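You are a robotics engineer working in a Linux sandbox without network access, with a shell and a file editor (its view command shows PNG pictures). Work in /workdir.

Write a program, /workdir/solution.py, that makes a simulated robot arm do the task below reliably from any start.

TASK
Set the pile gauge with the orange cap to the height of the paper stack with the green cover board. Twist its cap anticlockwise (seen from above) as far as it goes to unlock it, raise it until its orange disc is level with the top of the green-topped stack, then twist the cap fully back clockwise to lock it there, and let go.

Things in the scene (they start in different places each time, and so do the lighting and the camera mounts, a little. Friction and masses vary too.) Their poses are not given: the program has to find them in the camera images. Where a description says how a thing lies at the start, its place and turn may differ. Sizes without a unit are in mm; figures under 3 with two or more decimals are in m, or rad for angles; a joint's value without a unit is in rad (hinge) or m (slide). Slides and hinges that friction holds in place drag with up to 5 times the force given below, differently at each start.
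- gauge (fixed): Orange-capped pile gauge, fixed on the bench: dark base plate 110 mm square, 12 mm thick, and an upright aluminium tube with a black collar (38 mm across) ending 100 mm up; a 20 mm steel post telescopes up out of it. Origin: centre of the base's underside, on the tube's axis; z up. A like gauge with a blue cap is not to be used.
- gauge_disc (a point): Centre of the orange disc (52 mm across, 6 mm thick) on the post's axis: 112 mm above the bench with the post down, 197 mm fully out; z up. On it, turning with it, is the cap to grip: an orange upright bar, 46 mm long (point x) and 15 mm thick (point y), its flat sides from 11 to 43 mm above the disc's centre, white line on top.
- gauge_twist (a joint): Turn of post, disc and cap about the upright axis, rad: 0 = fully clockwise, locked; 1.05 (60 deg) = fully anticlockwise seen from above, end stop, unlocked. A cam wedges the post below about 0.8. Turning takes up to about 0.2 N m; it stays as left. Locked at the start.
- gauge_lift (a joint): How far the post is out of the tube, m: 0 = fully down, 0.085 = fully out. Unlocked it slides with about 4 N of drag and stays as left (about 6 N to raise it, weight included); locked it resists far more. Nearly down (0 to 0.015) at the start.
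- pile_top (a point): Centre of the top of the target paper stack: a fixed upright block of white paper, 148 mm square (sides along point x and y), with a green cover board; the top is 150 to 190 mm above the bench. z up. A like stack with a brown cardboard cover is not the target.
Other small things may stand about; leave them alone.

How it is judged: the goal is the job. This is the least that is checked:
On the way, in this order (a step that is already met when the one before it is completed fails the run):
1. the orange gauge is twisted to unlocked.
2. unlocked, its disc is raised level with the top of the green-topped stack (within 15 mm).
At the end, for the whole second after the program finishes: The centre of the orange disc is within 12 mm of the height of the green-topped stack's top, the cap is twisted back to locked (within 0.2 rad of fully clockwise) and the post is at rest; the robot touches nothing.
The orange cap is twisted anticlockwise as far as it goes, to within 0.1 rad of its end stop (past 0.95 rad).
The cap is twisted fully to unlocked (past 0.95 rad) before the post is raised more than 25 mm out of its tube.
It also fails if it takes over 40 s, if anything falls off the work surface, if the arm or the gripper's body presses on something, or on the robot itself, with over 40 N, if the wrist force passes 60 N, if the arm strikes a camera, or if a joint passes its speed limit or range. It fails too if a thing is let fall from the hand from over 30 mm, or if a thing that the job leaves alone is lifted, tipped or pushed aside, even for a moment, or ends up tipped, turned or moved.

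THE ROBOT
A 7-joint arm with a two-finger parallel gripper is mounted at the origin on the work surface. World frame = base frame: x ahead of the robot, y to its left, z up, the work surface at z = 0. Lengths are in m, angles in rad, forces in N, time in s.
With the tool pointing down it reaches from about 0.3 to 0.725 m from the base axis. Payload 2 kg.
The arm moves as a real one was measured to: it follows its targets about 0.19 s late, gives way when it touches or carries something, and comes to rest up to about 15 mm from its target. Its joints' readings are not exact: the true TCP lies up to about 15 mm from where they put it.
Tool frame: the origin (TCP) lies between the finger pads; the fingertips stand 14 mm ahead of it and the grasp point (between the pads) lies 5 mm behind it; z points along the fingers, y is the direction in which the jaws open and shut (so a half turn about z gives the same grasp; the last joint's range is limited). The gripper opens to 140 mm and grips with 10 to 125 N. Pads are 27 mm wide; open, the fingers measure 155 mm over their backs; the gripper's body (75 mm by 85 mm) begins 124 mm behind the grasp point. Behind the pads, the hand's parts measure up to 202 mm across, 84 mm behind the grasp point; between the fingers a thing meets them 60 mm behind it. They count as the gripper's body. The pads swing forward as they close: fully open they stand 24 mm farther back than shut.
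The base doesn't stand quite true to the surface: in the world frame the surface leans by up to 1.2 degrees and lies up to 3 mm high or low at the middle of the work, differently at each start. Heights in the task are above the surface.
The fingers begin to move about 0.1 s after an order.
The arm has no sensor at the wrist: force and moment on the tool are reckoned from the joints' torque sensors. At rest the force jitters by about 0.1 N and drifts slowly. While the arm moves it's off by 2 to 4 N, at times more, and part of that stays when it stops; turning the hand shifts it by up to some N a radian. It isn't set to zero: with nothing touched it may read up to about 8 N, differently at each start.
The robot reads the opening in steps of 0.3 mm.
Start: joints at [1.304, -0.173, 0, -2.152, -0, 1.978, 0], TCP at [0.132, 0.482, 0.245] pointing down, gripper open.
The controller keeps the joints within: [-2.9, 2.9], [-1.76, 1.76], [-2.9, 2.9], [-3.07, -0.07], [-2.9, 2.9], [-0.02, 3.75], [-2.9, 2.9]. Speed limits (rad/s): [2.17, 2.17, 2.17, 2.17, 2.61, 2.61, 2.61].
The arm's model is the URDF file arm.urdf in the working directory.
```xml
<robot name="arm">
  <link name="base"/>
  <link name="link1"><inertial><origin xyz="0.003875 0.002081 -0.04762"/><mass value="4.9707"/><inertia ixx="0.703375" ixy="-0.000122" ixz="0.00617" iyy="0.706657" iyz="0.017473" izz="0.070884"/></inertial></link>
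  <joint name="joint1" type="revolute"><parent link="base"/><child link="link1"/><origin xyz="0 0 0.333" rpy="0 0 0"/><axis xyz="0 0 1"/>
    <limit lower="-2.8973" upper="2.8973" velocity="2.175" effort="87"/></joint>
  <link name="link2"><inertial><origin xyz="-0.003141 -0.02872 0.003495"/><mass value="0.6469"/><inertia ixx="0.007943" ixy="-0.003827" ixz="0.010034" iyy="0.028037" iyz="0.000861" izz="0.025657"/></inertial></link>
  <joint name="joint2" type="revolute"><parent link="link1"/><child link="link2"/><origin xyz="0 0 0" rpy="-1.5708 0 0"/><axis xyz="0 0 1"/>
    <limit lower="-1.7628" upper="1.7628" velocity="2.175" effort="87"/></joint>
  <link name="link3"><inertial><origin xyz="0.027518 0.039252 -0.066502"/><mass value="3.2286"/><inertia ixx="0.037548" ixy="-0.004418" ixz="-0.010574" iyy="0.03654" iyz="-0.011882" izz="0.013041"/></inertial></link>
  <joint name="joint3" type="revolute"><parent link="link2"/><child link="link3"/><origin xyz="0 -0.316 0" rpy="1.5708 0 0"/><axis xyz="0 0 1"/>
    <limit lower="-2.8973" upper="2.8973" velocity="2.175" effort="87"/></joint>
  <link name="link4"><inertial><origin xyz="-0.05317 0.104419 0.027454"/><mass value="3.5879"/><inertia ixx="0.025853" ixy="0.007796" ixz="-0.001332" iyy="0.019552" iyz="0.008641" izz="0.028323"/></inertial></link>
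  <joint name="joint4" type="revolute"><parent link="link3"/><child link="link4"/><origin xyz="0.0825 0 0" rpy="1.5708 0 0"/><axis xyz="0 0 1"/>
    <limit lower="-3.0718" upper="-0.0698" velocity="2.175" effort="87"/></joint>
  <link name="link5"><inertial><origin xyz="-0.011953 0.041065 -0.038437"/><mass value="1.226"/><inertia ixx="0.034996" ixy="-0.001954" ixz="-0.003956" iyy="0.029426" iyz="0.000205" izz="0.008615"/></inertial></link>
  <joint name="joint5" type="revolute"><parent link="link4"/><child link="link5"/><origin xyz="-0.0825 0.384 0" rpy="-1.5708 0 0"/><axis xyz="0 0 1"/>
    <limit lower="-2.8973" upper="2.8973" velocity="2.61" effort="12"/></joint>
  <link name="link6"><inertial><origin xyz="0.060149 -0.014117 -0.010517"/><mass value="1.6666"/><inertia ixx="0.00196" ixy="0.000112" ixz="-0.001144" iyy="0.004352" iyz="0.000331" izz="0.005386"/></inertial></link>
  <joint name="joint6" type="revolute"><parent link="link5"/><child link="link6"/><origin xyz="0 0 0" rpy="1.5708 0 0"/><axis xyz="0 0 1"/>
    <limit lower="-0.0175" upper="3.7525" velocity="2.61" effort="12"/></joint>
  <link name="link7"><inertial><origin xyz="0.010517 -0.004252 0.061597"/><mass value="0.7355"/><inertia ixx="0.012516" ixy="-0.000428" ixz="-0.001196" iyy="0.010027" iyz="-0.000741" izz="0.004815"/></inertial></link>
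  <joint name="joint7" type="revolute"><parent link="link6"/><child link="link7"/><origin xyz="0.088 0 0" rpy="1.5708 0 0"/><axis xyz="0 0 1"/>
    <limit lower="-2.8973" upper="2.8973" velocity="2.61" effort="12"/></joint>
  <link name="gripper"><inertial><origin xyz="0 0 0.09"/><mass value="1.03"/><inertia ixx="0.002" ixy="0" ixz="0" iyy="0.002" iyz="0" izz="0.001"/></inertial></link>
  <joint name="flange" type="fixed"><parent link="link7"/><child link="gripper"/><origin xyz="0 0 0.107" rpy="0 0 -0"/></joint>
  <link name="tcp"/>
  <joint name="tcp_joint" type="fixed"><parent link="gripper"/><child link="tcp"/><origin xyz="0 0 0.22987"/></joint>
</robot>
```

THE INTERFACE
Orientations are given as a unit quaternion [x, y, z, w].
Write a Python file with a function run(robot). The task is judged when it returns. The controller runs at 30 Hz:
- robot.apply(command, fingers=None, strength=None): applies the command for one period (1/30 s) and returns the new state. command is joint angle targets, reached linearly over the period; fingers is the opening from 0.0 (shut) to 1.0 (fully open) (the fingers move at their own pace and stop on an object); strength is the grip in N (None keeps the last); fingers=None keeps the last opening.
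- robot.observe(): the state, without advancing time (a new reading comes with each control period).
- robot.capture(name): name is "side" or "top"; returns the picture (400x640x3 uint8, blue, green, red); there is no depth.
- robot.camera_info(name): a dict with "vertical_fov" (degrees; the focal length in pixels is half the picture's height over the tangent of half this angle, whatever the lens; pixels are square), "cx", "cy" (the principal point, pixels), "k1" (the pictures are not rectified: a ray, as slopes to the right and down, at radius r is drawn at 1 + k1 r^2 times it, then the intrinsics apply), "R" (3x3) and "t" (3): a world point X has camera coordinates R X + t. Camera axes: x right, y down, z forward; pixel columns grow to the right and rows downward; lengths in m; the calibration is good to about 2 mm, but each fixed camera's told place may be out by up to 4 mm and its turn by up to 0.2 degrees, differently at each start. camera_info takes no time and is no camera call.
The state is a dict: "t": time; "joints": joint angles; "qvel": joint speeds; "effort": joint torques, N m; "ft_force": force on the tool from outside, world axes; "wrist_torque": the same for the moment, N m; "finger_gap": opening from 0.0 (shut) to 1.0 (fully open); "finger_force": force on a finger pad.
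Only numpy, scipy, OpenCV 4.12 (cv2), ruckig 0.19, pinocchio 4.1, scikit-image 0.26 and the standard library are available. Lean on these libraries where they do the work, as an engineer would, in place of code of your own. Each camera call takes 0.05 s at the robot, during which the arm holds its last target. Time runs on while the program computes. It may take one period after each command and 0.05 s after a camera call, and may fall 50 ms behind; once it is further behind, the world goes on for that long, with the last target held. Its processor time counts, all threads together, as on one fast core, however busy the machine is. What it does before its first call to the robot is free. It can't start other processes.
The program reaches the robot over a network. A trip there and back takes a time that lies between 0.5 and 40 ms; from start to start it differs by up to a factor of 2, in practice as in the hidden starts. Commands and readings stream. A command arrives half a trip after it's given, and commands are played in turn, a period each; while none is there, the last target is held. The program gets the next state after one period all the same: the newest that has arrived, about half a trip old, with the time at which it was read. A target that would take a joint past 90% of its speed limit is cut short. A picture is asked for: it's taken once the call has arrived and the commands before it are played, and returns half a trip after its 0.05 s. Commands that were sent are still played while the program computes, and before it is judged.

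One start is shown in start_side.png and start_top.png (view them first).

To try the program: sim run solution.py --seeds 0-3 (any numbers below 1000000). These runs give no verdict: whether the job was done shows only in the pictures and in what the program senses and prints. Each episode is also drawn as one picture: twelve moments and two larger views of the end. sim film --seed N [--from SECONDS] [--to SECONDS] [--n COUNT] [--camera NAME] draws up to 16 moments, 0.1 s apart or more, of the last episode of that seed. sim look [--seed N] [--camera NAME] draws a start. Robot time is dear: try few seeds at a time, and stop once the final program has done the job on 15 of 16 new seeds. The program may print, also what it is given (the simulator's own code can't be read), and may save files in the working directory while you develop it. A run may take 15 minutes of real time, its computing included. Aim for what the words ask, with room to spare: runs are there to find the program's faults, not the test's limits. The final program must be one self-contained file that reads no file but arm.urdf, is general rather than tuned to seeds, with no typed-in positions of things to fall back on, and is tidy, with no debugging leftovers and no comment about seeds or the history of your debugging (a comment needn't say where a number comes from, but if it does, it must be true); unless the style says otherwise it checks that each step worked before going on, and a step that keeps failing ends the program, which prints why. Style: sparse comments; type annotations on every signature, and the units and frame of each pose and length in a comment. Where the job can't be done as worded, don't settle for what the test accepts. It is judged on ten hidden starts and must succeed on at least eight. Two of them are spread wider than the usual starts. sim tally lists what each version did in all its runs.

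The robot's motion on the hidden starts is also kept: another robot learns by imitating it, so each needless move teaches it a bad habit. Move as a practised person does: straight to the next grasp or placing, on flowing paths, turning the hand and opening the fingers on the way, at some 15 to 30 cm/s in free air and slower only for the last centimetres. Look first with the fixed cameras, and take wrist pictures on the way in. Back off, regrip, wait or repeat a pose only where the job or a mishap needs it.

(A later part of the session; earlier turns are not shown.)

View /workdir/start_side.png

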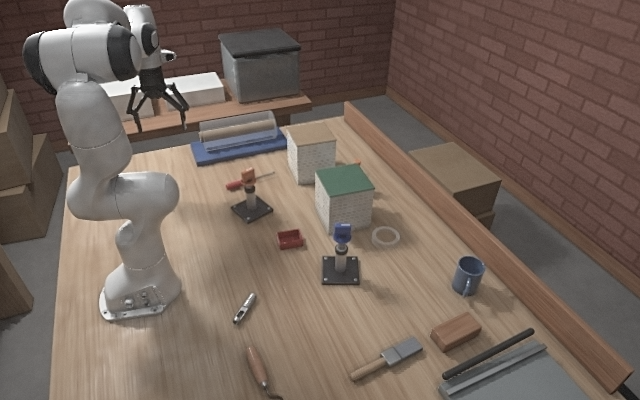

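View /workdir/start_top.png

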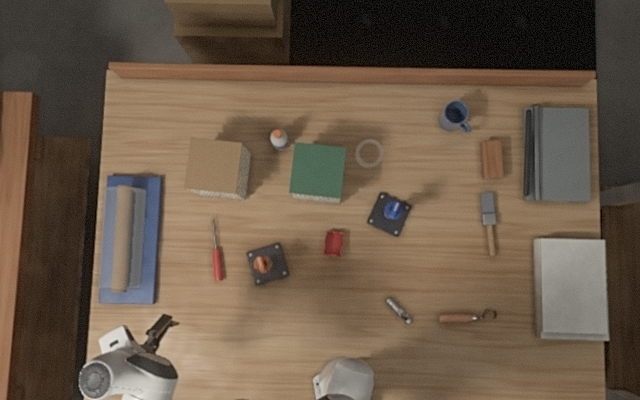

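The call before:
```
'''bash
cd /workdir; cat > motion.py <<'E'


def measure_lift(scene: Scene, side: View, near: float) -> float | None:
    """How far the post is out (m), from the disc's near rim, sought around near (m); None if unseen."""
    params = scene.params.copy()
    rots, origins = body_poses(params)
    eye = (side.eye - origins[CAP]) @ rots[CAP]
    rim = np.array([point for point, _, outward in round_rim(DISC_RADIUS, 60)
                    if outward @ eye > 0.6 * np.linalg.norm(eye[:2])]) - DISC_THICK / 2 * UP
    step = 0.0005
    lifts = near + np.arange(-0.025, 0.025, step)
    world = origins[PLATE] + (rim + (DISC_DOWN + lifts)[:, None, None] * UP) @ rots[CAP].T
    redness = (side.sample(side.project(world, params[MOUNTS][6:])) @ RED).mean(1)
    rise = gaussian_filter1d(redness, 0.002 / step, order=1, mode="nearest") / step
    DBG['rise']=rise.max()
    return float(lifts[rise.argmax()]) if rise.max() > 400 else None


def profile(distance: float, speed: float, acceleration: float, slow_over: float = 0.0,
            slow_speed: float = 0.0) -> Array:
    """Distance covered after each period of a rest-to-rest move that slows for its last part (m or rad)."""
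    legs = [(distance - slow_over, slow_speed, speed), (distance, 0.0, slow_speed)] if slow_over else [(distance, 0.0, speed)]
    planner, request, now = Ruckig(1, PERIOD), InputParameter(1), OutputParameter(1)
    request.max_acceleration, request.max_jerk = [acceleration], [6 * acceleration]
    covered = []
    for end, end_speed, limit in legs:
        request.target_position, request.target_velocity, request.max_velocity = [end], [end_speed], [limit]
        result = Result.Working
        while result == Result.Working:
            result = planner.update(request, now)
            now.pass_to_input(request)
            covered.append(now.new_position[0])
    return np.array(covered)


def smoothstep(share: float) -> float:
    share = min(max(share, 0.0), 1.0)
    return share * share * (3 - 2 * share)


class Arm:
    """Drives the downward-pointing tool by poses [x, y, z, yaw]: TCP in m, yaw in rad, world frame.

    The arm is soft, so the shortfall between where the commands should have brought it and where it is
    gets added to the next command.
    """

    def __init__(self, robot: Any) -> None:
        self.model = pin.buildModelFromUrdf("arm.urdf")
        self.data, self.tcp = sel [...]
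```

```text
seed 1: ran (14.4 s, 0.07 s of it while the program computed)
  peaks (forces smoothed over 0.04 s; joint_speed as a share of its limit): {'wrist_N': 15.66, 'joint_speed': 0.51}
  printed:
    turn 1.139763466271895
    0.007184702700921259 0.06460513470820849 0.0636051347082085 623.2687543648616
    turn -1.1604015041543252
    0.0641051347082085 535.7080462582443
seed 2: ran (13.73 s, 0.05 s of it while the program computed)
  peaks (forces smoothed over 0.04 s; joint_speed as a share of its limit): {'wrist_N': 13.67, 'joint_speed': 0.52}
  printed:
    turn 1.1508206134170789
    0.008821762333027911 0.04716813256480397 None 289.9444177919361
    turn -1.1687863104866643
    None 270.3866691322554
seed 3: ran (14.42 s, 0.11 s of it while the program computed)
  peaks (forces smoothed over 0.04 s; joint_speed as a share of its limit): {'wrist_N': 15.68, 'joint_speed': 0.51}
  printed:
    turn 1.1426631853717455
    0.008581523134480898 0.06226222342048977 None 295.757556426312
    turn -1.1620566243708907
    None 159.1092319166049
seed 1 drawn, picture: /workdir/pics/film_22_1.png
seed 2 drawn, picture: /workdir/pics/film_22_2.png
seed 3 drawn, picture: /workdir/pics/film_22_3.png
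3 run
data/r1799215344588926503.pkl [ 438.2 -148.3  116.2]
approach/run 3.55 [  34.2    0.0] [   7.5   -1.3   54.3    1.5] [   3.1    1.1   -6.8   19.4] [  -0.3    1.8   -1.6] Mz -0.08 e7 -0.33 gap 70.0 ff 0
approach/run 3.68 [  23.5    0.0] [   5.5    1.2   28.7    5.5] [   0.9    0.9   -1.3   17.4] [  -2.4    0.8   -2.2] Mz -0.15 e7 -0.43 gap 70.0 ff 0
approach/run 3.82 [  12.8    0.0] [   2.4    2.5   18.9    6.2] [   0.2   -0.1    2.8   15.1] [  -2.9    2.3   -2.5] Mz -0.01 e7 -0.25 gap 70.0 ff 0
approach/run 3.95 [   3.2    0.0] [   2.0    2.7   15.5    6.2] [  -0.2   -1.1    3.3   13.0] [  -3.2    1.8   -0.2] Mz -0.05 e7 -0.26 gap 70.0 ff 0
approach/run 4.08 [   0.0    0.0] [   1.6    2.8   11.3    6.1] [  -0.8   -2.0    1.6   11.0] [  -3.7    2.6   -1.1] Mz  0.03 e7 -0.12 gap 70.0 ff 0
approach/run 4.22 [   0.0    0.0] [   0.0    3.0    6.4    5.4] [  -0.8   -3.0    0.0    9.2] [  -3.6    1.5   -1.5] Mz -0.08 e7 -0.23 gap 70.0 ff 0
grasp/run    4.35 [   0.0    0.0] [  -1.2    2.4    3.2    3.4] [  -0.4   -2.5   -0.6    6.2] [  -4.5    2.3   -1.2] Mz  0.01 e7 -0.24 gap 70.0 ff 0
grasp/run    4.48 [   0.0    0.0] [  -1.3    1.6    2.0    1.7] [  -0.2   -1.3   -1.1    3.2] [  -4.6    1.6   -1.4] Mz -0.03 e7 -0.10 gap 68.3 ff 0
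grasp/run    4.62 [   0.0    0.0] [  -1.1    1.5    1.6    1.6] [  -0.1   -0.7   -1.5    1.7] [  -5.8    1.0   -0.2] Mz -0.09 e7 -0.05 gap 53.5 ff 3
grasp/run    4.75 [   0.0    0.0] [   3.9   -6.2    2.8   -3.7] [  -0.1   -0.4   -2.5    0.9] [  -1.1   -6.0   -4.1] Mz -0.05 e7 -0.00 gap 33.7 ff 4
grasp/run    4.88 [   0.0    0.0] [   8.9  -14.3    3.3   -9.9] [  -0.0   -0.2   -3.6    0.5] [  -0.9   -6.1    7.3] Mz -0.27 e7 -0.17 gap 14.5 ff 17
hold/grasp   5.02 [   0.0    0.0] [   8.9  -14.3    3.4   -9.8] [  -0.0   -0.1   -3.8    0.2] [  -4.6   -4.8    6.3] Mz -0.32 e7 -0.19 gap 11.2 ff 96
hold/twist   5.15 [   3.4   -0.3] [   9.0  -14.7    3.5  -10.6] [  -0.0   -0.1   -2.0    4.5] [  -3.5    1.2    3.7] Mz -0.21 e7 -0.25 gap 11.2 ff 96
hold/twist   5.28 [   3.4   62.1] [   9.0  -14.8    3.5  -10.0] [  -0.0   -0.0   -1.0    8.3] [  -4.4    1.5    3.2] Mz -0.26 e7 -0.75 gap 11.2 ff 96
hold/twist   5.42 [   3.4  191.4] [   9.0  -14.8    3.5   23.1] [  -0.0   -0.0   -0.5   19.7] [  -4.3    1.4    3.3] Mz -0.39 e7 -0.88 gap 11.2 ff 96
hold/twist   5.55 [   3.4  350.2] [   8.8  -14.7    3.5  122.9] [  -0.0   -0.0   -0.3   33.8] [  -3.3    1.8    2.4] Mz -0.38 e7 -0.84 gap 11.2 ff 95
hold/twist   5.68 [   3.4  510.2] [   8.6  -14.5    3.5  271.0] [  -0.0   -0.0   -0.1   44.1] [  -3.8    2.2    2.5] Mz -0.29 e7 -0.62 gap 11.2 ff 95
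hold/twist   5.82 [   3.4  670.2] [   8.4  -14.3    3.5  435.7] [  -0.0   -0.0   -0.1   49.2] [  -2.0    0.7    2.1] Mz -0.41 e7 -0.72 gap 11.2 ff 95
hold/twist   5.95 [   3.4  824.7] [   8.1  -14.1    3.5  602.1] [  -0.0   -0.0   -0.0   51.0] [  -2.2    2.7    2.1] Mz -0.23 e7 -0.57 gap 11.2 ff 95
hold/twist   6.08 [   3.4  933.5] [   7.8  -14.0    3.5  762.4] [  -0.0   -0.0   -0.0   50.2] [   0.4    2.3    3.1] Mz -0.35 e7 -0.63 gap 11.2 ff 95
hold/twist   6.22 [   3.4  986.1] [   7.5  -13.9    3.5  891.3] [  -0.0   -0.0   -0.0   45.0] [  -1.0    2.7    2.3] Mz -0.21 e7 -0.42 gap 11.2 ff 96
hold/twist   6.35 [   3.4 1026.1] [   7.4  -13.8    3.5  969.6] [  -0.0   -0.0   -0.0   23.5] [  -1.7    2.6    1.6] Mz -0.13 e7 -0.47 gap 11.2 ff 96
hold/twist   6.48 [   3.4 1066.1] [   7.3  -13.8    3.4 1010.3] [  -0.0   -0.0   -0.0   12.3] [  -0.4    2.4    1.6] Mz -0.23 e7 -0.65 gap 11.2 ff 96
hold/twist   6.62 [   3.4 1106.1] [   7.2  -13.8    3.4 1040.5] [  -0.0   -0.0   -0.0    6.4] [   0.6    2.5    1.9] Mz -0.44 e7 -0.68 gap 11.2 ff 96
hold/twist   6.75 [   3.4 1146.1] [   7.2  -13.8    3.4 1055.0] [  -0.0   -0.0   -0.0    3.3] [   1.0    3.1    2.0] Mz -1.27 e7 -1.67 gap 11.2 ff 96
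hold/twist   6.88 [   3.4 1186.1] [   7.2  -13.9    3.4 1067.1] [  -0.0   -0.0   -0.0    1.7] [   1.6    4.1    2.0] Mz -1.87 e7 -2.32 gap 11.2 ff 98
hold/twist   7.02 [   3.4 1226.1] [   7.2  -13.9    3.5 1081.9] [  -0.0   -0.0   -0.0    0.9] [   2.3    4.4    2.8] Mz -2.47 e7 -2.82 gap 11.2 ff 102
hold/twist   7.15 [   3.4 1266.0] [   7.2  -13.9    3.5 1099.0] [  -0.0   -0.0   -0.0    0.5] [   2.0    4.2    2.7] Mz -2.93 e7 -3.32 gap 11.5 ff 108
hold/twist   7.28 [   3.4 1289.4] [   7.1  -13.9    3.5 1117.2] [  -0.0   -0.0   -0.0    0.2] [   1.8    4.1    2.6] Mz -3.39 e7 -3.71 gap 11.5 ff 116
hold/twist   7.42 [   3.4 1290.2] [   7.1  -13.9    3.5 1128.4] [  -0.0   -0.0   -0.0    0.1] [   1.7    4.1    2.9] Mz -3.67 e7 -4.03 gap 11.5 ff 121
hold/twist   7.55 [   3.4 1290.2] [   7.1  -13.9    3.5 1129.9] [  -0.0   -0.0   -0.0    0.1] [   1.6    4.2    2.9] Mz -3.69 e7 -4.07 gap 11.5 ff 122
hold/slide   7.68 [   3.6 1130.0] [   7.1  -13.9    3.5 1130.0] [  -0.0   -0.0   -0.0    0.0] [   1.7    4.2    3.0] Mz -3.70 e7 -4.10 gap 11.5 ff 122
hold/slide   7.82 [   5.9 1130.0] [   7.1  -14.0    3.5 1085.9] [  -0.0   -0.0   -0.0    0.0] [   2.9    4.1    2.3] Mz -2.52 e7 -2.40 gap 11.2 ff 103
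hold/slide   7.95 [  13.2 1130.0] [   7.1  -14.0    3.5 1071.2] [  -0.0   -0.0    0.7    0.0] [   3.4    3.4   -0.2] Mz -2.00 e7 -1.60 gap 11.2 ff 98
hold/slide   8.08 [  23.5 1130.0] [   7.1  -14.0    3.6 1070.9] [  -0.0   -0.0    3.3    0.0] [   5.3    2.7   -6.9] Mz -2.00 e7 -1.62 gap 11.2 ff 98
hold/slide   8.22 [  34.2 1130.0] [   7.1  -14.0    3.9 1070.9] [  -0.0   -0.0    9.0    0.0] [   6.8    2.1  -14.0] Mz -2.01 e7 -1.64 gap 11.2 ff 97
hold/slide   8.35 [  44.9 1130.0] [   7.2  -14.1    8.1 1070.8] [  -0.0   -0.0   17.1    0.0] [   4.3    1.1  -15.4] Mz -1.98 e7 -1.58 gap 11.2 ff 97
hold/slide   8.48 [  54.6 1130.0] [   7.4  -14.2   18.7 1070.5] [  -0.0   -0.0   24.8    0.0] [   2.0    2.4  -15.8] Mz -2.02 e7 -1.63 gap 11.2 ff 96
hold/slide   8.62 [  59.9 1130.0] [   7.5  -14.3   34.5 1069.6] [  -0.0   -0.0   30.2    0.0] [   0.4    3.4  -16.1] Mz -1.98 e7 -1.55 gap 11.2 ff 96
hold/slide   8.75 [  61.0 1130.0] [   7.6  -14.4   50.7 1069.2] [  -0.0   -0.0   31.8    0.0] [   1.3    3.7  -15.2] Mz -2.03 e7 -1.56 gap 11.2 ff 96
hold/slide   8.88 [  61.0 1130.0] [   7.7  -14.4   60.7 1069.1] [  -0.0   -0.0   30.6    0.0] [   1.3    3.9  -13.8] Mz -1.99 e7 -1.55 gap 11.2 ff 97
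hold/twist   9.07 [  61.0 1059.6] [   7.7  -14.4   62.9 1059.4] [  -0.0   -0.0   16.0   25.7] [   1.9    3.7  -15.0] Mz -1.61 e7 -1.27 gap 11.2 ff 95
hold/twist   9.21 [  61.0  997.2] [   7.6  -14.4   62.8 1051.0] [  -0.0   -0.0    8.4   33.5] [   2.0    3.1  -10.2] Mz -1.15 e7 -0.70 gap 11.2 ff 94
hold/twist   9.34 [  61.0  867.9] [   7.7  -14.3   62.7 1033.1] [  -0.0   -0.0    4.4   25.1] [   0.5    3.5   -5.5] Mz -0.00 e7  0.41 gap 11.2 ff 95
hold/twist   9.47 [  61.0  709.1] [   7.8  -14.3   62.6  965.9] [  -0.0   -0.0    2.3   -0.4] [   0.1    2.4   -3.4] Mz  0.16 e7  0.68 gap 11.2 ff 95
hold/twist   9.61 [  61.0  549.1] [   8.1  -14.4   62.6  824.3] [  -0.0   -0.0    1.2  -24.7] [  -1.1    3.1   -0.7] Mz  0.21 e7  0.57 gap 11.2 ff 95
hold/twist   9.74 [  61.0  389.1] [   8.5  -14.5   62.6  652.0] [  -0.0   -0.0    0.6  -39.7] [  -2.2    2.5    0.5] Mz  0.23 e7  0.52 gap 11.2 ff 95
hold/twist   9.88 [  61.0  234.6] [   8.8  -14.6   62.6  475.4] [  -0.0   -0.0    0.3  -47.1] [  -5.7    0.6   -1.3] Mz  0.31 e7  0.55 gap 11.2 ff 95
hold/twist   10.01 [  61.0  125.8] [   9.1  -14.7   62.6  307.5] [  -0.0   -0.0    0.2  -49.2] [  -6.2   -1.3   -1.9] Mz  0.18 e7  0.49 gap 11.2 ff 95
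hold/twist   10.14 [  61.0   73.2] [   9.3  -14.9   62.6  173.7] [  -0.0   -0.0    0.1  -45.3] [  -5.7   -1.6   -0.1] Mz  0.08 e7  0.23 gap 11.2 ff 95
hold/twist   10.28 [  61.0   33.2] [   9.4  -15.0   62.6   92.6] [  -0.0   -0.0    0.0  -23.7] [  -5.9   -1.8   -0.9] Mz  0.01 e7  0.30 gap 11.2 ff 95
hold/twist   10.41 [  61.0   -6.8] [   9.5  -15.1   62.6   50.6] [  -0.0   -0.0    0.0  -12.4] [  -6.1   -1.4   -0.6] Mz  0.01 e7  0.33 gap 11.2 ff 95
hold/twist   10.54 [  61.0  -46.8] [   9.5  -15.2   62.6   20.2] [  -0.0   -0.0    0.0   -6.4] [  -6.2   -0.1   -0.5] Mz  0.11 e7  0.43 gap 11.2 ff 95
hold/twist   10.68 [  61.0  -86.8] [   9.5  -15.2   62.6  -11.6] [  -0.0   -0.0    0.0   -3.4] [  -6.2   -0.4   -0.8] Mz  0.07 e7  0.41 gap 11.2 ff 95
hold/twist   10.81 [  61.0 -126.8] [   9.5  -15.3   62.6  -33.6] [  -0.0   -0.0    0.0   -1.8] [  -6.1   -0.3   -0.1] Mz  0.93 e7  1.31 gap 11.2 ff 95
hold/twist   10.94 [  61.0 -166.8] [   9.5  -15.2   62.6  -46.0] [  -0.0   -0.0    0.0   -0.9] [  -6.1    0.3    0.5] Mz  1.53 e7  1.93 gap 11.2 ff 97
hold/twist   11.07 [  61.0 -206.7] [   9.6  -15.2   62.6  -61.2] [  -0.0   -0.0    0.0   -0.5] [  -6.4    0.5    2.2] Mz  2.10 e7  2.52 gap 11.2 ff 100
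hold/twist   11.21 [  61.0 -230.1] [   9.6  -15.2   62.6  -78.7] [  -0.0   -0.0    0.0   -0.2] [  -7.1   -0.4    2.5] Mz  2.56 e7  2.85 gap 11.5 ff 106
hold/twist   11.34 [  61.0 -230.9] [   9.6  -15.1   62.6  -89.8] [  -0.0   -0.0    0.0   -0.1] [  -7.3   -0.7    2.4] Mz  2.83 e7  3.16 gap 11.5 ff 111
hold/twist   11.47 [  61.0 -230.9] [   9.6  -15.1   62.6  -91.3] [  -0.0   -0.0    0.0   -0.1] [  -7.2   -0.9    2.5] Mz  2.86 e7  3.22 gap 11.5 ff 112
hold/release 11.61 [  61.0  -91.3] [   9.6  -15.1   62.6  -91.3] [  -0.0   -0.0    0.0   -0.0] [  -7.2   -0.9    2.5] Mz  2.86 e7  3.27 gap 11.5 ff 112
hold/release 11.74 [  61.0  -91.3] [   9.6  -15.1   62.6  -53.9] [  -0.0   -0.0    0.0   -0.0] [  -6.5   -1.5   -0.4] Mz  1.79 e7  1.57 gap 11.2 ff 98
hold/release 11.88 [  61.0  -91.3] [   9.4  -15.0   62.2  -44.4] [  -0.0   -0.0    0.0   -0.0] [  -1.7   -2.1   -3.9] Mz  0.13 e7  0.87 gap 15.5 ff 10
hold/release 12.01 [  61.0  -91.3] [   9.3  -15.0   61.5  -64.5] [  -0.0   -0.0    0.0   -0.0] [  -2.3   -1.2   -1.1] Mz -0.33 e7  0.04 gap 48.2 ff 0
release/run  12.14 [  62.4  -91.3] [   9.3  -15.0   61.5  -72.0] [   0.1   -0.0   -0.2  -12.1] [  -2.5   -1.3   -1.0] Mz -0.33 e7  0.08 gap 70.0 ff 0
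release/run  12.28 [  71.7  -91.3] [   9.3  -15.0   61.5  -80.1] [   0.1   -0.1    0.1  -16.2] [  -2.7   -1.1   -0.9] Mz -0.33 e7  0.06 gap 70.0 ff 0
release/run  12.41 [  89.5  -91.3] [  10.0  -15.2   62.3  -86.9] [   0.0   -0.0    2.7  -17.2] [  -3.4   -1.1   -1.6] Mz -0.33 e7  0.05 gap 70.0 ff 0
release/run  12.54 [ 107.8  -91.3] [  11.7  -15.9   71.4  -90.3] [  -0.8    0.3    7.8  -17.1] [  -3.7   -0.4   -1.8] Mz -0.26 e7  0.18 gap 70.0 ff 0
release/run  12.68 [ 118.8  -91.3] [  12.4  -16.3   92.0  -91.5] [  -1.9    0.7   11.3  -16.8] [  -4.2    1.7    0.6] Mz -0.08 e7  0.29 gap 70.0 ff 0
release/run  12.81 [ 121.0  -91.3] [  12.5  -16.4  114.7  -91.9] [  -3.0    1.2   10.5  -16.6] [  -5.3    0.7   -0.7] Mz -0.15 e7  0.25 gap 70.0 ff 0
release/run  12.94 [ 121.0  -91.3] [  11.8  -16.2  127.2  -92.0] [  -3.8    1.6    6.5  -16.3] [  -3.7    0.8   -0.4] Mz -0.17 e7  0.24 gap 70.0 ff 0
data/r1799215345584846008.pkl [ 479.0   58.9  125.2]
approach/run 2.88 [  39.6    0.0] [   7.2   -0.3   71.6   -3.4] [   3.0    9.1   -7.8  -14.4] [  -2.6   -1.6   -0.2] Mz -0.19 e7  0.23 gap 70.0 ff 0
approach/run 3.01 [  28.1    0.0] [   6.2    2.3   38.9   -1.7] [   0.2    8.6   -3.8  -13.2] [  -2.4   -1.8   -1.6] Mz -0.10 e7  0.30 gap 70.0 ff 0
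approach/run 3.14 [  17.5    0.0] [   2.1    3.6   21.9    0.6] [  -0.4    7.2    1.5  -13.5] [  -1.5   -2.1   -0.6] Mz -0.01 e7  0.36 gap 70.0 ff 0
approach/run 3.27 [   6.9    0.0] [   0.3    3.5   16.5    0.8] [  -0.2    6.0    3.7  -13.9] [  -1.7   -2.7    1.6] Mz -0.01 e7  0.40 gap 70.0 ff 0
approach/run 3.41 [   0.6    0.0] [   0.4    3.5   13.1    0.9] [  -0.3    4.9    2.8  -14.2] [  -0.7   -2.1    2.3] Mz  0.02 e7  0.44 gap 70.0 ff 0
approach/run 3.54 [   0.0    0.0] [  -0.7    3.3    8.3    0.9] [  -0.1    3.8    1.0  -14.5] [  -0.9   -3.3    2.3] Mz  0.06 e7  0.40 gap 70.0 ff 0
approach/run 3.67 [   0.0    0.0] [  -2.1    3.2    4.3    0.9] [   0.7    2.8    0.0  -14.8] [  -0.7   -3.2    2.6] Mz  0.08 e7  0.34 gap 70.0 ff 0
grasp/run    3.81 [   0.0    0.0] [  -2.3    2.7    2.5    0.1] [   0.4    1.4   -0.5   -7.7] [  -1.4   -2.6    3.3] Mz  0.01 e7  0.23 gap 70.0 ff 0
grasp/run    3.94 [   0.0    0.0] [  -1.9    1.9    1.9   -1.8] [   0.2    0.8   -1.0   -4.0] [  -1.5   -2.1    3.4] Mz -0.03 e7  0.03 gap 62.4 ff 0
grasp/run    4.08 [   0.0    0.0] [  -1.9    1.0    1.5   -3.5] [   0.1    0.4   -1.5   -2.1] [  -1.0   -2.2    3.3] Mz -0.00 e7 -0.10 gap 43.6 ff 0
grasp/run    4.21 [   0.0    0.0] [  -2.0    0.6    1.1   -4.3] [   0.1    0.2   -1.8   -1.1] [  -1.5   -2.1    3.7] Mz -0.03 e7 -0.20 gap 23.4 ff 0
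grasp/run    4.34 [   0.0    0.0] [  -2.6   -0.9    1.0   -7.1] [   0.0    0.1   -2.1   -0.6] [  -2.5   -0.9    5.3] Mz -0.08 e7 -0.15 gap 14.5 ff 16
hold/twist   4.47 [   1.0   -5.9] [  -2.6   -0.9    1.0   -7.1] [   0.0    0.1   -1.3    1.3] [  -3.6   -1.9    7.5] Mz -0.15 e7 -0.16 gap 10.6 ff 96
hold/twist   4.61 [   1.0   24.8] [  -2.6   -1.0    1.0   -7.2] [   0.0    0.0   -0.7    3.0] [  -3.3   -1.8    6.9] Mz -0.16 e7 -0.20 gap 10.6 ff 96
hold/twist   4.74 [   1.0  122.4] [  -2.6   -1.0    1.0    1.4] [   0.0    0.0   -0.4   10.5] [  -3.1   -2.5    6.9] Mz -0.19 e7 -0.67 gap 10.6 ff 96
hold/twist   4.88 [   1.0  272.9] [  -2.9   -1.5    1.0   65.8] [   0.0    0.0   -0.2   24.7] [  -3.2   -3.5    6.5] Mz -0.20 e7 -0.65 gap 10.6 ff 96
hold/twist   5.01 [   1.0  432.9] [  -3.4   -2.8    1.0  192.8] [   0.0    0.0   -0.1   38.6] [  -4.4   -2.6    4.3] Mz -0.31 e7 -0.74 gap 10.6 ff 97
hold/twist   5.14 [   1.0  592.9] [  -3.8   -4.5    1.0  351.5] [   0.0    0.0   -0.1   47.5] [  -4.9   -4.1    4.0] Mz -0.32 e7 -0.72 gap 10.6 ff 97
hold/twist   5.28 [   1.0  752.6] [  -3.9   -6.3    1.0  518.4] [   0.0    0.0   -0.0   51.9] [  -5.3   -3.8    3.4] Mz -0.41 e7 -0.77 gap 10.6 ff 96
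hold/twist   5.41 [   1.0  890.3] [  -3.8   -8.1    0.9  684.1] [   0.0    0.0   -0.0   53.4] [  -5.3   -2.7    3.3] Mz -0.49 e7 -0.87 gap 10.6 ff 96
hold/twist   5.54 [   1.0  966.8] [  -3.3   -9.8    0.9  834.0] [   0.0    0.0   -0.0   51.0] [  -5.1   -2.5    1.4] Mz -0.47 e7 -0.81 gap 10.6 ff 96
< truncated lines 120-142 >
...1042.0] [   0.0    0.0    3.9   27.9] [  -0.5    0.4   -6.7] Mz -0.37 e7  0.05 gap 10.6 ff 95
hold/twist   8.81 [  39.4  722.2] [  -2.7  -12.6   39.9  979.9] [   0.0    0.0    2.0    2.6] [  -3.3   -1.0   -1.1] Mz  0.19 e7  0.67 gap 10.6 ff 96
hold/twist   8.94 [  39.4  562.2] [  -3.3  -11.3   39.9  843.5] [   0.0    0.0    1.1  -24.1] [  -4.6    0.9    0.9] Mz  0.30 e7  0.66 gap 10.6 ff 96
hold/twist   9.07 [  39.4  402.2] [  -3.9   -9.5   39.9  672.7] [   0.0    0.0    0.5  -42.0] [  -6.8    2.2    2.8] Mz  0.15 e7  0.47 gap 10.6 ff 96
hold/twist   9.21 [  39.4  247.8] [  -4.1   -7.6   39.9  495.2] [   0.0    0.0    0.3  -51.7] [  -6.8   -0.2    2.0] Mz  0.10 e7  0.43 gap 10.6 ff 96
hold/twist   9.34 [  39.4  139.0] [  -4.3   -5.7   39.9  325.5] [   0.0    0.0    0.1  -55.3] [  -2.2    1.0    0.2] Mz  0.16 e7  0.50 gap 10.6 ff 96
hold/twist   9.47 [  39.4   86.3] [  -4.0   -4.2   40.0  189.9] [   0.0    0.0    0.1  -52.4] [  -2.7    0.1   -1.1] Mz  0.10 e7  0.36 gap 10.6 ff 96
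hold/twist   9.61 [  39.4   46.3] [  -3.7   -3.3   40.0  107.0] [   0.0    0.0    0.0  -27.4] [  -3.2   -0.3   -0.7] Mz  0.07 e7  0.39 gap 10.6 ff 96
hold/twist   9.74 [  39.4    6.3] [  -3.6   -2.8   40.0   65.2] [   0.0    0.0    0.0  -14.3] [  -2.6   -0.3   -0.4] Mz  0.11 e7  0.54 gap 10.6 ff 96
hold/twist   9.88 [  39.4  -33.7] [  -3.5   -2.5   40.0   35.9] [   0.0    0.0    0.0   -7.5] [  -3.0   -0.0   -1.0] Mz  0.10 e7  0.43 gap 10.6 ff 96
hold/twist   10.01 [  39.4  -73.7] [  -3.3   -2.2   40.0    5.2] [   0.0    0.0    0.0   -3.9] [  -3.0   -0.6   -1.0] Mz  0.13 e7  0.59 gap 10.6 ff 96
hold/twist   10.14 [  39.4 -113.7] [  -3.2   -1.9   40.0  -26.0] [   0.0    0.0    0.0   -2.0] [  -2.3   -1.4   -1.7] Mz  0.71 e7  1.08 gap 10.6 ff 96
hold/twist   10.28 [  39.4 -153.7] [  -3.2   -1.9   40.0  -39.7] [   0.0    0.0    0.0   -1.1] [  -2.4   -1.9   -1.7] Mz  1.38 e7  1.81 gap 10.6 ff 97
hold/twist   10.41 [  39.4 -193.6] [  -3.2   -1.8   40.0  -55.0] [   0.0    0.0    0.0   -0.6] [  -2.4   -2.5   -0.9] Mz  1.93 e7  2.36 gap 10.6 ff 99
hold/twist   10.54 [  39.4 -217.0] [  -3.2   -1.7   40.0  -72.7] [   0.0    0.0    0.0   -0.3] [  -2.7   -3.2   -0.2] Mz  2.41 e7  2.85 gap 10.6 ff 103
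hold/twist   10.68 [  39.4 -217.8] [  -3.2   -1.7   40.0  -84.7] [   0.0    0.0    0.0   -0.2] [  -2.4   -3.2    0.7] Mz  2.71 e7  3.11 gap 10.9 ff 107
hold/twist   10.81 [  39.4 -217.8] [  -3.2   -1.7   40.0  -86.5] [   0.0    0.0    0.0   -0.1] [  -2.3   -3.3    0.8] Mz  2.77 e7  3.18 gap 10.9 ff 107
hold/release 10.94 [  39.4  -86.5] [  -3.2   -1.7   40.0  -86.6] [   0.0    0.0    0.0   -0.0] [  -2.3   -3.4    0.7] Mz  2.77 e7  3.25 gap 10.9 ff 108
hold/release 11.07 [  39.4  -86.5] [  -3.2   -1.6   40.0  -51.7] [   0.0    0.0    0.0   -0.0] [  -1.3   -5.2   -1.2] Mz  1.86 e7  1.69 gap 10.6 ff 98
hold/release 11.21 [  39.4  -86.5] [  -3.3   -1.6   39.7  -41.9] [   0.0    0.0    0.0   -0.0] [   0.2   -3.5   -4.5] Mz  0.53 e7  1.01 gap 14.8 ff 17
hold/release 11.34 [  39.4  -86.5] [  -3.8   -2.1   38.6  -59.7] [   0.0    0.0    0.0   -0.0] [  -2.8   -3.0    1.1] Mz -0.07 e7  0.31 gap 47.5 ff 0
release/run  11.47 [  40.8  -86.5] [  -3.7   -2.5   38.6  -66.6] [   0.2    0.3    0.4  -12.2] [  -3.3   -2.8    1.0] Mz -0.09 e7  0.27 gap 70.0 ff 0
release/run  11.61 [  50.2  -86.5] [  -3.7   -2.6   38.6  -74.7] [   0.2    0.6    1.1  -16.6] [  -3.5   -2.3    0.6] Mz -0.11 e7  0.24 gap 70.0 ff 0
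release/run  11.74 [  67.9  -86.5] [  -2.8   -2.5   39.9  -81.9] [   0.1    0.9    4.1  -17.7] [  -3.2   -2.2   -0.8] Mz -0.11 e7  0.31 gap 70.0 ff 0
release/run  11.88 [  86.3  -86.5] [  -1.2   -2.3   50.2  -85.7] [  -0.8    1.0    9.0  -17.5] [  -2.5   -2.1   -1.6] Mz -0.08 e7  0.31 gap 70.0 ff 0
release/run  12.01 [  97.2  -86.5] [  -0.5   -2.1   71.5  -87.3] [  -1.9    1.1   12.1  -17.0] [  -1.8   -2.4   -0.7] Mz -0.02 e7  0.38 gap 70.0 ff 0
release/run  12.14 [  99.4  -86.5] [  -0.3   -2.1   94.1  -87.6] [  -3.0    1.2   10.9  -16.5] [  -2.7   -1.0   -1.8] Mz -0.13 e7  0.28 gap 70.0 ff 0
release/run  12.28 [  99.4  -86.5] [  -1.0   -2.1  106.2  -87.6] [  -3.9    1.3    6.7  -16.1] [  -2.2   -1.7   -1.1] Mz -0.05 e7  0.33 gap 70.0 ff 0
data/r1799215346130044159.pkl [ 404.2 -155.4  119.2]
approach/run 3.59 [  32.6    0.0] [   5.0   -1.3   51.1    3.6] [   2.7    2.3   -7.3   17.4] [   0.4   -2.7   -1.9] Mz -0.06 e7 -0.25 gap 70.0 ff 0
approach/run 3.73 [  21.9    0.0] [   3.4    1.0   26.9    7.7] [   1.2    2.0   -1.9   14.5] [  -1.0   -2.6   -3.5] Mz -0.06 e7 -0.28 gap 70.0 ff 0
approach/run 3.86 [  11.3    0.0] [   1.0    2.1   17.8    8.2] [   1.0    1.2    1.9   11.6] [  -1.3   -1.8   -2.0] Mz -0.04 e7 -0.15 gap 70.0 ff 0
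approach/run 3.99 [   2.3    0.0] [   0.9    2.1   14.7    8.2] [   0.8    0.4    2.1    8.9] [  -0.4   -1.5   -1.2] Mz -0.01 e7 -0.14 gap 70.0 ff 0
approach/run 4.12 [   0.0    0.0] [   0.8    2.2   10.5    8.1] [   0.6   -0.3    0.3    6.2] [  -1.1   -2.1   -0.4] Mz -0.04 e7 -0.15 gap 70.0 ff 0
approach/run 4.26 [   0.0    0.0] [  -0.1    2.5    5.5    8.1] [   0.6   -1.1   -1.0    3.6] [  -0.5   -1.7   -0.5] Mz -0.03 e7  0.02 gap 70.0 ff 0
grasp/run    4.39 [   0.0    0.0] [  -0.5    2.6    2.2    7.9] [   0.4   -0.8   -1.4    1.8] [  -1.8   -2.6   -0.6] Mz -0.05 e7 -0.04 gap 70.0 ff 0
grasp/run    4.53 [   0.0    0.0] [  -0.5    2.2    1.1    7.1] [   0.2   -0.4   -1.5    0.9] [  -1.9   -2.6    0.2] Mz -0.05 e7  0.03 gap 66.0 ff 0
grasp/run    4.66 [   0.0    0.0] [  -0.4    2.1    0.9    7.0] [   0.1   -0.2   -1.7    0.5] [  -2.0   -2.4    0.2] Mz -0.05 e7  0.03 gap 48.5 ff 0
grasp/run    4.79 [   0.0    0.0] [   0.1   -2.0    1.3    5.5] [   0.1   -0.1   -2.1    0.3] [  -2.4   -9.5   -0.0] Mz -0.09 e7 -0.02 gap 28.7 ff 4
grasp/run    4.92 [   0.0    0.0] [   0.8   -9.2    1.7   -7.8] [   0.0   -0.1   -2.7    0.1] [  -2.5    0.3    3.6] Mz -0.18 e7 -0.05 gap 14.2 ff 16
hold/twist   5.06 [   1.7   -6.8] [   1.0   -8.9    1.7   -7.0] [   0.0   -0.0   -2.1    1.2] [  -5.0   -4.5    3.6] Mz -0.23 e7 -0.08 gap 10.6 ff 96
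hold/twist   5.19 [   1.7   11.6] [   0.9   -9.2    1.7   -7.8] [   0.0   -0.0   -1.1    3.5] [  -2.6    0.7    3.0] Mz -0.20 e7 -0.14 gap 10.6 ff 96
hold/twist   5.33 [   1.7   91.6] [   0.9   -9.2    1.7   -5.1] [   0.0   -0.0   -0.6    9.1] [  -2.6    0.3    2.8] Mz -0.26 e7 -0.85 gap 10.6 ff 96
hold/twist   5.46 [   1.7  233.2] [   0.9   -9.3    1.8   43.2] [   0.0   -0.0   -0.3   22.3] [  -0.6   -2.8    0.7] Mz -0.32 e7 -0.76 gap 10.6 ff 96
hold/twist   5.59 [   1.7  393.0] [   0.9   -9.8    1.8  157.5] [   0.0   -0.0   -0.2   36.7] [   2.8   -2.8   -3.4] Mz -0.31 e7 -0.76 gap 10.6 ff 95
hold/twist   5.72 [   1.7  553.0] [   1.1  -10.5    1.8  311.9] [   0.0   -0.0   -0.1   46.5] [   4.1   -3.4   -2.7] Mz -0.35 e7 -0.72 gap 10.6 ff 95
hold/twist   5.86 [   1.7  713.0] [   1.5  -11.1    1.8  478.3] [   0.0   -0.0   -0.0   51.3] [   3.4   -4.0   -3.9] Mz -0.38 e7 -0.73 gap 10.6 ff 95
hold/twist   5.99 [   1.7  860.9] [   1.9  -11.8    1.8  645.0] [   0.0   -0.0   -0.0   52.9] [   2.7   -2.5   -4.2] Mz -0.32 e7 -0.65 gap 10.6 ff 95
hold/twist   6.12 [   1.7  953.1] [   2.5  -12.3    1.8  801.5] [   0.0   -0.0   -0.0   51.2] [   2.0   -0.2   -3.8] Mz -0.22 e7 -0.50 gap 10.6 ff 95
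hold/twist   6.26 [   1.7  999.0] [   2.9  -12.6    1.8  918.5] [   0.0   -0.0   -0.0   39.7] [   2.1   -1.0   -2.3] Mz -0.26 e7 -0.57 gap 10.6 ff 95
hold/twist   6.39 [   1.7 1039.0] [   3.2  -12.8    1.8  985.7] [   0.0   -0.0   -0.0   20.7] [   1.9   -0.6   -2.5] Mz -0.27 e7 -0.56 gap 10.6 ff 95
hold/twist   6.53 [   1.7 1079.0] [   3.4  -12.9    1.8 1021.2] [   0.0   -0.0   -0.0   10.8] [   1.2   -0.6   -1.8] Mz -0.26 e7 -0.69 gap 10.6 ff 95
hold/twist   6.66 [   1.7 1119.0] [   3.5  -13.0    1.8 1045.5] [   0.0   -0.0   -0.0    5.6] [   1.0    1.1   -0.2] Mz -0.86 e7 -1.17 gap 10.6 ff 96
hold/twist   6.79 [   1.7 1159.0] [   3.4  -13.0    1.8 1057.0] [   0.0   -0.0   -0.0    2.9] [   0.5    1.3    0.2] Mz -1.41 e7 -1.87 gap 10.6 ff 97
hold/twist   6.92 [   1.7 1199.0] [   3.4  -13.0    1.9 1071.1] [   0.0   -0.0   -0.0    1.5] [  -0.3    1.9    0.7] Mz -1.91 e7 -2.28 gap 10.6 ff 99
hold/twist   7.06 [   1.7 1239.0] [   3.4  -13.1    1.9 1088.0] [   0.0   -0.0   -0.0    0.8] [  -0.6    1.7    1.8] Mz -2.41 e7 -2.84 gap 10.6 ff 104
hold/twist   7.19 [   1.7 1277.9] [   3.5  -13.1    1.9 1107.0] [   0.0   -0.0   -0.0    0.4] [  -0.8    2.1    2.1] Mz -2.90 e7 -3.29 gap 10.6 ff 111
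hold/twist   7.33 [   1.7 1293.0] [   3.5  -13.2    1.9 1126.0] [   0.0   -0.0   -0.0    0.2] [  -1.2    2.4    2.4] Mz -3.34 e7 -3.76 gap 10.9 ff 119
hold/twist   7.46 [   1.7 1293.0] [   3.5  -13.2    2.0 1134.8] [   0.0   -0.0   -0.0    0.1] [  -1.7    2.7    2.5] Mz -3.56 e7 -3.89 gap 10.9 ff 122
hold/twist   7.59 [   1.7 1293.0] [   3.5  -13.2    2.0 1135.7] [   0.0   -0.0   -0.0    0.1] [  -1.6    2.5    2.4] Mz -3.58 e7 -3.98 gap 10.9 ff 123
hold/slide   7.72 [   2.3 1135.7] [   3.5  -13.2    2.0 1135.4] [   0.0   -0.0   -0.1    0.0] [  -1.7    2.3    2.6] Mz -3.53 e7 -3.13 gap 10.9 ff 123
hold/slide   7.86 [   5.7 1135.7] [   3.5  -13.2    1.9 1082.1] [   0.0   -0.0    0.0    0.0] [  -0.5    2.9   -1.2] Mz -2.23 e7 -2.02 gap 10.6 ff 102
hold/slide   7.99 [  14.1 1135.7] [   3.4  -13.2    1.9 1074.4] [   0.0   -0.0    1.1    0.0] [   0.3    2.8   -3.0] Mz -1.96 e7 -1.55 gap 10.6 ff 100
hold/slide   8.12 [  24.6 1135.7] [   3.4  -13.2    2.1 1074.0] [   0.0   -0.0    4.4    0.0] [   3.1    1.6  -11.6] Mz -1.99 e7 -1.63 gap 10.6 ff 99
hold/slide   8.26 [  35.3 1135.7] [   3.4  -13.2    2.8 1074.0] [   0.0   -0.0   10.9    0.0] [   4.1    0.6  -17.2] Mz -2.01 e7 -1.57 gap 10.6 ff 98
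hold/slide   8.39 [  45.7 1135.7] [   3.5  -13.4    9.1 1073.7] [   0.0   -0.0   18.8    0.0] [   1.9   -1.6  -18.5] Mz -2.08 e7 -1.70 gap 10.6 ff 98
hold/slide   8.53 [  53.1 1135.7] [   3.3  -13.6   21.2 1072.9] [   0.0   -0.0   25.9    0.0] [  -0.8    0.2  -20.2] Mz -2.00 e7 -1.61 gap 10.6 ff 98
hold/slide   8.66 [  55.5 1135.7] [   2.8  -13.9   36.8 1072.1] [   0.0   -0.0   30.0    0.0] [  -0.6    1.2  -19.3] Mz -2.02 e7 -1.68 gap 10.6 ff 98
hold/slide   8.79 [  55.6 1135.7] [   2.4  -14.0   49.9 1071.5] [   0.0   -0.0   30.7    0.0] [  -1.3    1.6  -18.0] Mz -1.98 e7 -1.66 gap 10.6 ff 98
hold/twist   8.99 [  55.6 1071.1] [   2.2  -14.0   56.8 1071.2] [   0.0   -0.0   25.4    9.7] [  -0.1    1.6  -18.4] Mz -1.99 e7 -1.66 gap 10.6 ff 98
hold/twist   9.12 [  55.6 1052.7] [   2.2  -14.0   56.9 1054.4] [   0.0   -0.0   13.2   30.8] [   0.5    2.0  -18.2] Mz -1.41 e7 -1.17 gap 10.6 ff 95
hold/twist   9.26 [  55.6  972.7] [   2.0  -14.0   56.7 1048.8] [   0.0   -0.0    6.9   35.7] [   0.1    1.9  -12.9] Mz -1.12 e7 -0.65 gap 10.6 ff 94
hold/twist   9.39 [  55.6  831.1] [   2.1  -13.9   56.6 1024.5] [   0.0   -0.0    3.6   23.4] [  -2.7    1.7   -8.6] Mz  0.28 e7  0.71 gap 10.6 ff 94
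hold/twist   9.53 [  55.6  671.2] [   2.0  -13.8   56.5  940.8] [   0.0   -0.0    1.9   -4.6] [  -5.8    3.0   -1.6] Mz  0.29 e7  0.74 gap 10.6 ff 95
hold/twist   9.66 [  55.6  511.2] [   1.4  -13.5   56.5  789.8] [   0.0   -0.0    1.0  -28.8] [  -4.4    2.7   -1.2] Mz  0.24 e7  0.62 gap 10.6 ff 95
hold/twist   9.79 [  55.6  351.2] [   0.8  -12.9   56.5  614.8] [   0.0   -0.0    0.5  -43.4] [  -4.3    2.1   -0.2] Mz  0.21 e7  0.58 gap 10.6 ff 95
hold/twist   9.93 [  55.6  203.4] [   0.2  -12.3   56.5  438.3] [   0.0   -0.0    0.3  -50.7] [  -4.0    1.5    1.5] Mz  0.18 e7  0.45 gap 10.6 ff 96
hold/twist   10.06 [  55.6  111.2] [  -0.1  -11.6   56.5  274.9] [   0.0   -0.0    0.1  -52.4] [  -3.7    2.7    0.9] Mz  0.22 e7  0.58 gap 10.6 ff 96
hold/twist   10.19 [  55.6   65.3] [  -0.4  -11.0   56.5  153.3] [   0.0   -0.0    0.1  -42.1] [  -2.9    1.3    1.3] Mz  0.17 e7  0.43 gap 10.6 ff 96
hold/twist   10.32 [  55.6   25.3] [  -0.5  -10.7   56.5   83.1] [   0.0   -0.0    0.0  -22.0] [  -3.1    0.1    0.4] Mz  0.13 e7  0.48 gap 10.6 ff 96
hold/twist   10.46 [  55.6  -14.7] [  -0.5  -10.5   56.5   47.1] [   0.0   -0.0    0.0  -11.5] [  -4.5    0.2    0.2] Mz  0.14 e7  0.55 gap 10.6 ff 96
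hold/twist   10.59 [  55.6  -54.7] [  -0.5  -10.3   56.5   17.6] [   0.0   -0.0    0.0   -6.0] [  -3.9    0.8    0.2] Mz  0.18 e7  0.61 gap 10.6 ff 96
hold/twist   10.72 [  55.6  -94.7] [  -0.5  -10.2   56.5  -14.3] [   0.0   -0.0    0.0   -3.1] [  -3.3    0.2   -0.3] Mz  0.15 e7  0.58 gap 10.6 ff 96
hold/twist   10.86 [  55.6 -134.7] [  -0.5  -10.0   56.5  -38.0] [   0.0   -0.0    0.0   -1.6] [  -3.5   -0.7    0.2] Mz  1.02 e7  1.43 gap 10.6 ff 96
hold/twist   10.99 [  55.6 -174.7] [  -0.5   -9.9   56.5  -50.3] [   0.0   -0.0    0.0   -0.9] [  -3.7   -1.0    0.3] Mz  1.65 e7  2.10 gap 10.6 ff 97
hold/twist   11.12 [  55.6 -213.6] [  -0.5   -9.9   56.5  -65.1] [   0.0   -0.0    0.0   -0.4] [  -3.7   -1.5    0.4] Mz  2.20 e7  2.63 gap 10.6 ff 100
hold/twist   11.26 [  55.6 -228.7] [  -0.5   -9.8   56.5  -81.9] [   0.0   -0.0    0.0   -0.2] [  -4.3   -2.2    0.2] Mz  2.66 e7  3.04 gap 10.6 ff 105
hold/twist   11.39 [  55.6 -228.8] [  -0.4   -9.8   56.5  -90.0] [   0.0   -0.0    0.0   -0.1] [  -4.3   -2.6    0.0] Mz  2.86 e7  3.27 gap 10.6 ff 108
hold/twist   11.53 [  55.6 -228.8] [  -0.4   -9.8   56.5  -90.8] [   0.0   -0.0    0.0   -0.1] [  -4.4   -2.5   -0.2] Mz  2.89 e7  3.34 gap 10.6 ff 108
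hold/release 11.66 [  55.6  -90.8] [  -0.4   -9.7   56.5  -90.6] [   0.0   -0.0    0.0   -0.0] [  -4.6   -3.0   -0.2] Mz  2.85 e7  2.42 gap 10.6 ff 108
hold/release 11.79 [  55.6  -90.8] [  -0.4   -9.6   56.5  -48.7] [   0.0   -0.0    0.0   -0.0] [  -5.1   -5.9   -1.4] Mz  1.49 e7  1.22 gap 10.6 ff 97
hold/release 11.93 [  55.6  -90.8] [  -0.7   -9.6   55.5  -50.7] [   0.0   -0.0    0.0   -0.0] [  -0.6   -5.0   -3.7] Mz -0.05 e7  0.26 gap 22.8 ff 0
release/run  12.06 [  55.7  -90.8] [  -1.0   -9.5   55.2  -66.1] [   0.1   -0.0    0.1   -4.5] [  -0.1   -3.7   -3.0] Mz -0.09 e7  0.31 gap 55.8 ff 0
release/run  12.19 [  58.4  -90.8] [  -1.0   -9.5   55.2  -71.8] [   0.2   -0.1    0.3  -14.2] [   0.1   -3.5   -3.3] Mz -0.08 e7  0.34 gap 70.0 ff 0
release/run  12.32 [  70.3  -90.8] [  -1.0   -9.5   55.2  -80.4] [   0.3   -0.1    1.3  -17.7] [   0.3   -3.7   -3.3] Mz -0.09 e7  0.33 gap 70.0 ff 0
release/run  12.46 [  89.0  -90.8] [   0.6  -10.1   58.0  -86.8] [  -0.0    0.1    4.8  -18.5] [  -0.8   -3.1   -5.5] Mz -0.07 e7  0.31 gap 70.0 ff 0
release/run  12.59 [ 106.2  -90.8] [   1.9  -10.7   71.2  -89.9] [  -1.0    0.5    9.6  -18.3] [   0.6   -1.3   -6.8] Mz  0.00 e7  0.41 gap 70.0 ff 0
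release/run  12.72 [ 114.6  -90.8] [   2.4  -11.0   93.8  -91.1] [  -2.2    1.0   11.7  -18.0] [  -0.5   -4.1   -4.6] Mz -0.11 e7  0.32 gap 70.0 ff 0
release/run  12.86 [ 115.6  -90.8] [   2.4  -11.0  114.4  -91.4] [  -3.2    1.5    9.5  -17.8] [  -1.3   -2.0   -2.0] Mz -0.03 e7  0.36 gap 70.0 ff 0
release/run  12.99 [ 115.6  -90.8] [   1.6  -10.7  122.8  -91.5] [  -4.0    1.9    5.5  -17.5] [  -0.4   -2.4   -4.4] Mz -0.05 e7  0.36 gap 70.0 ff 0
```

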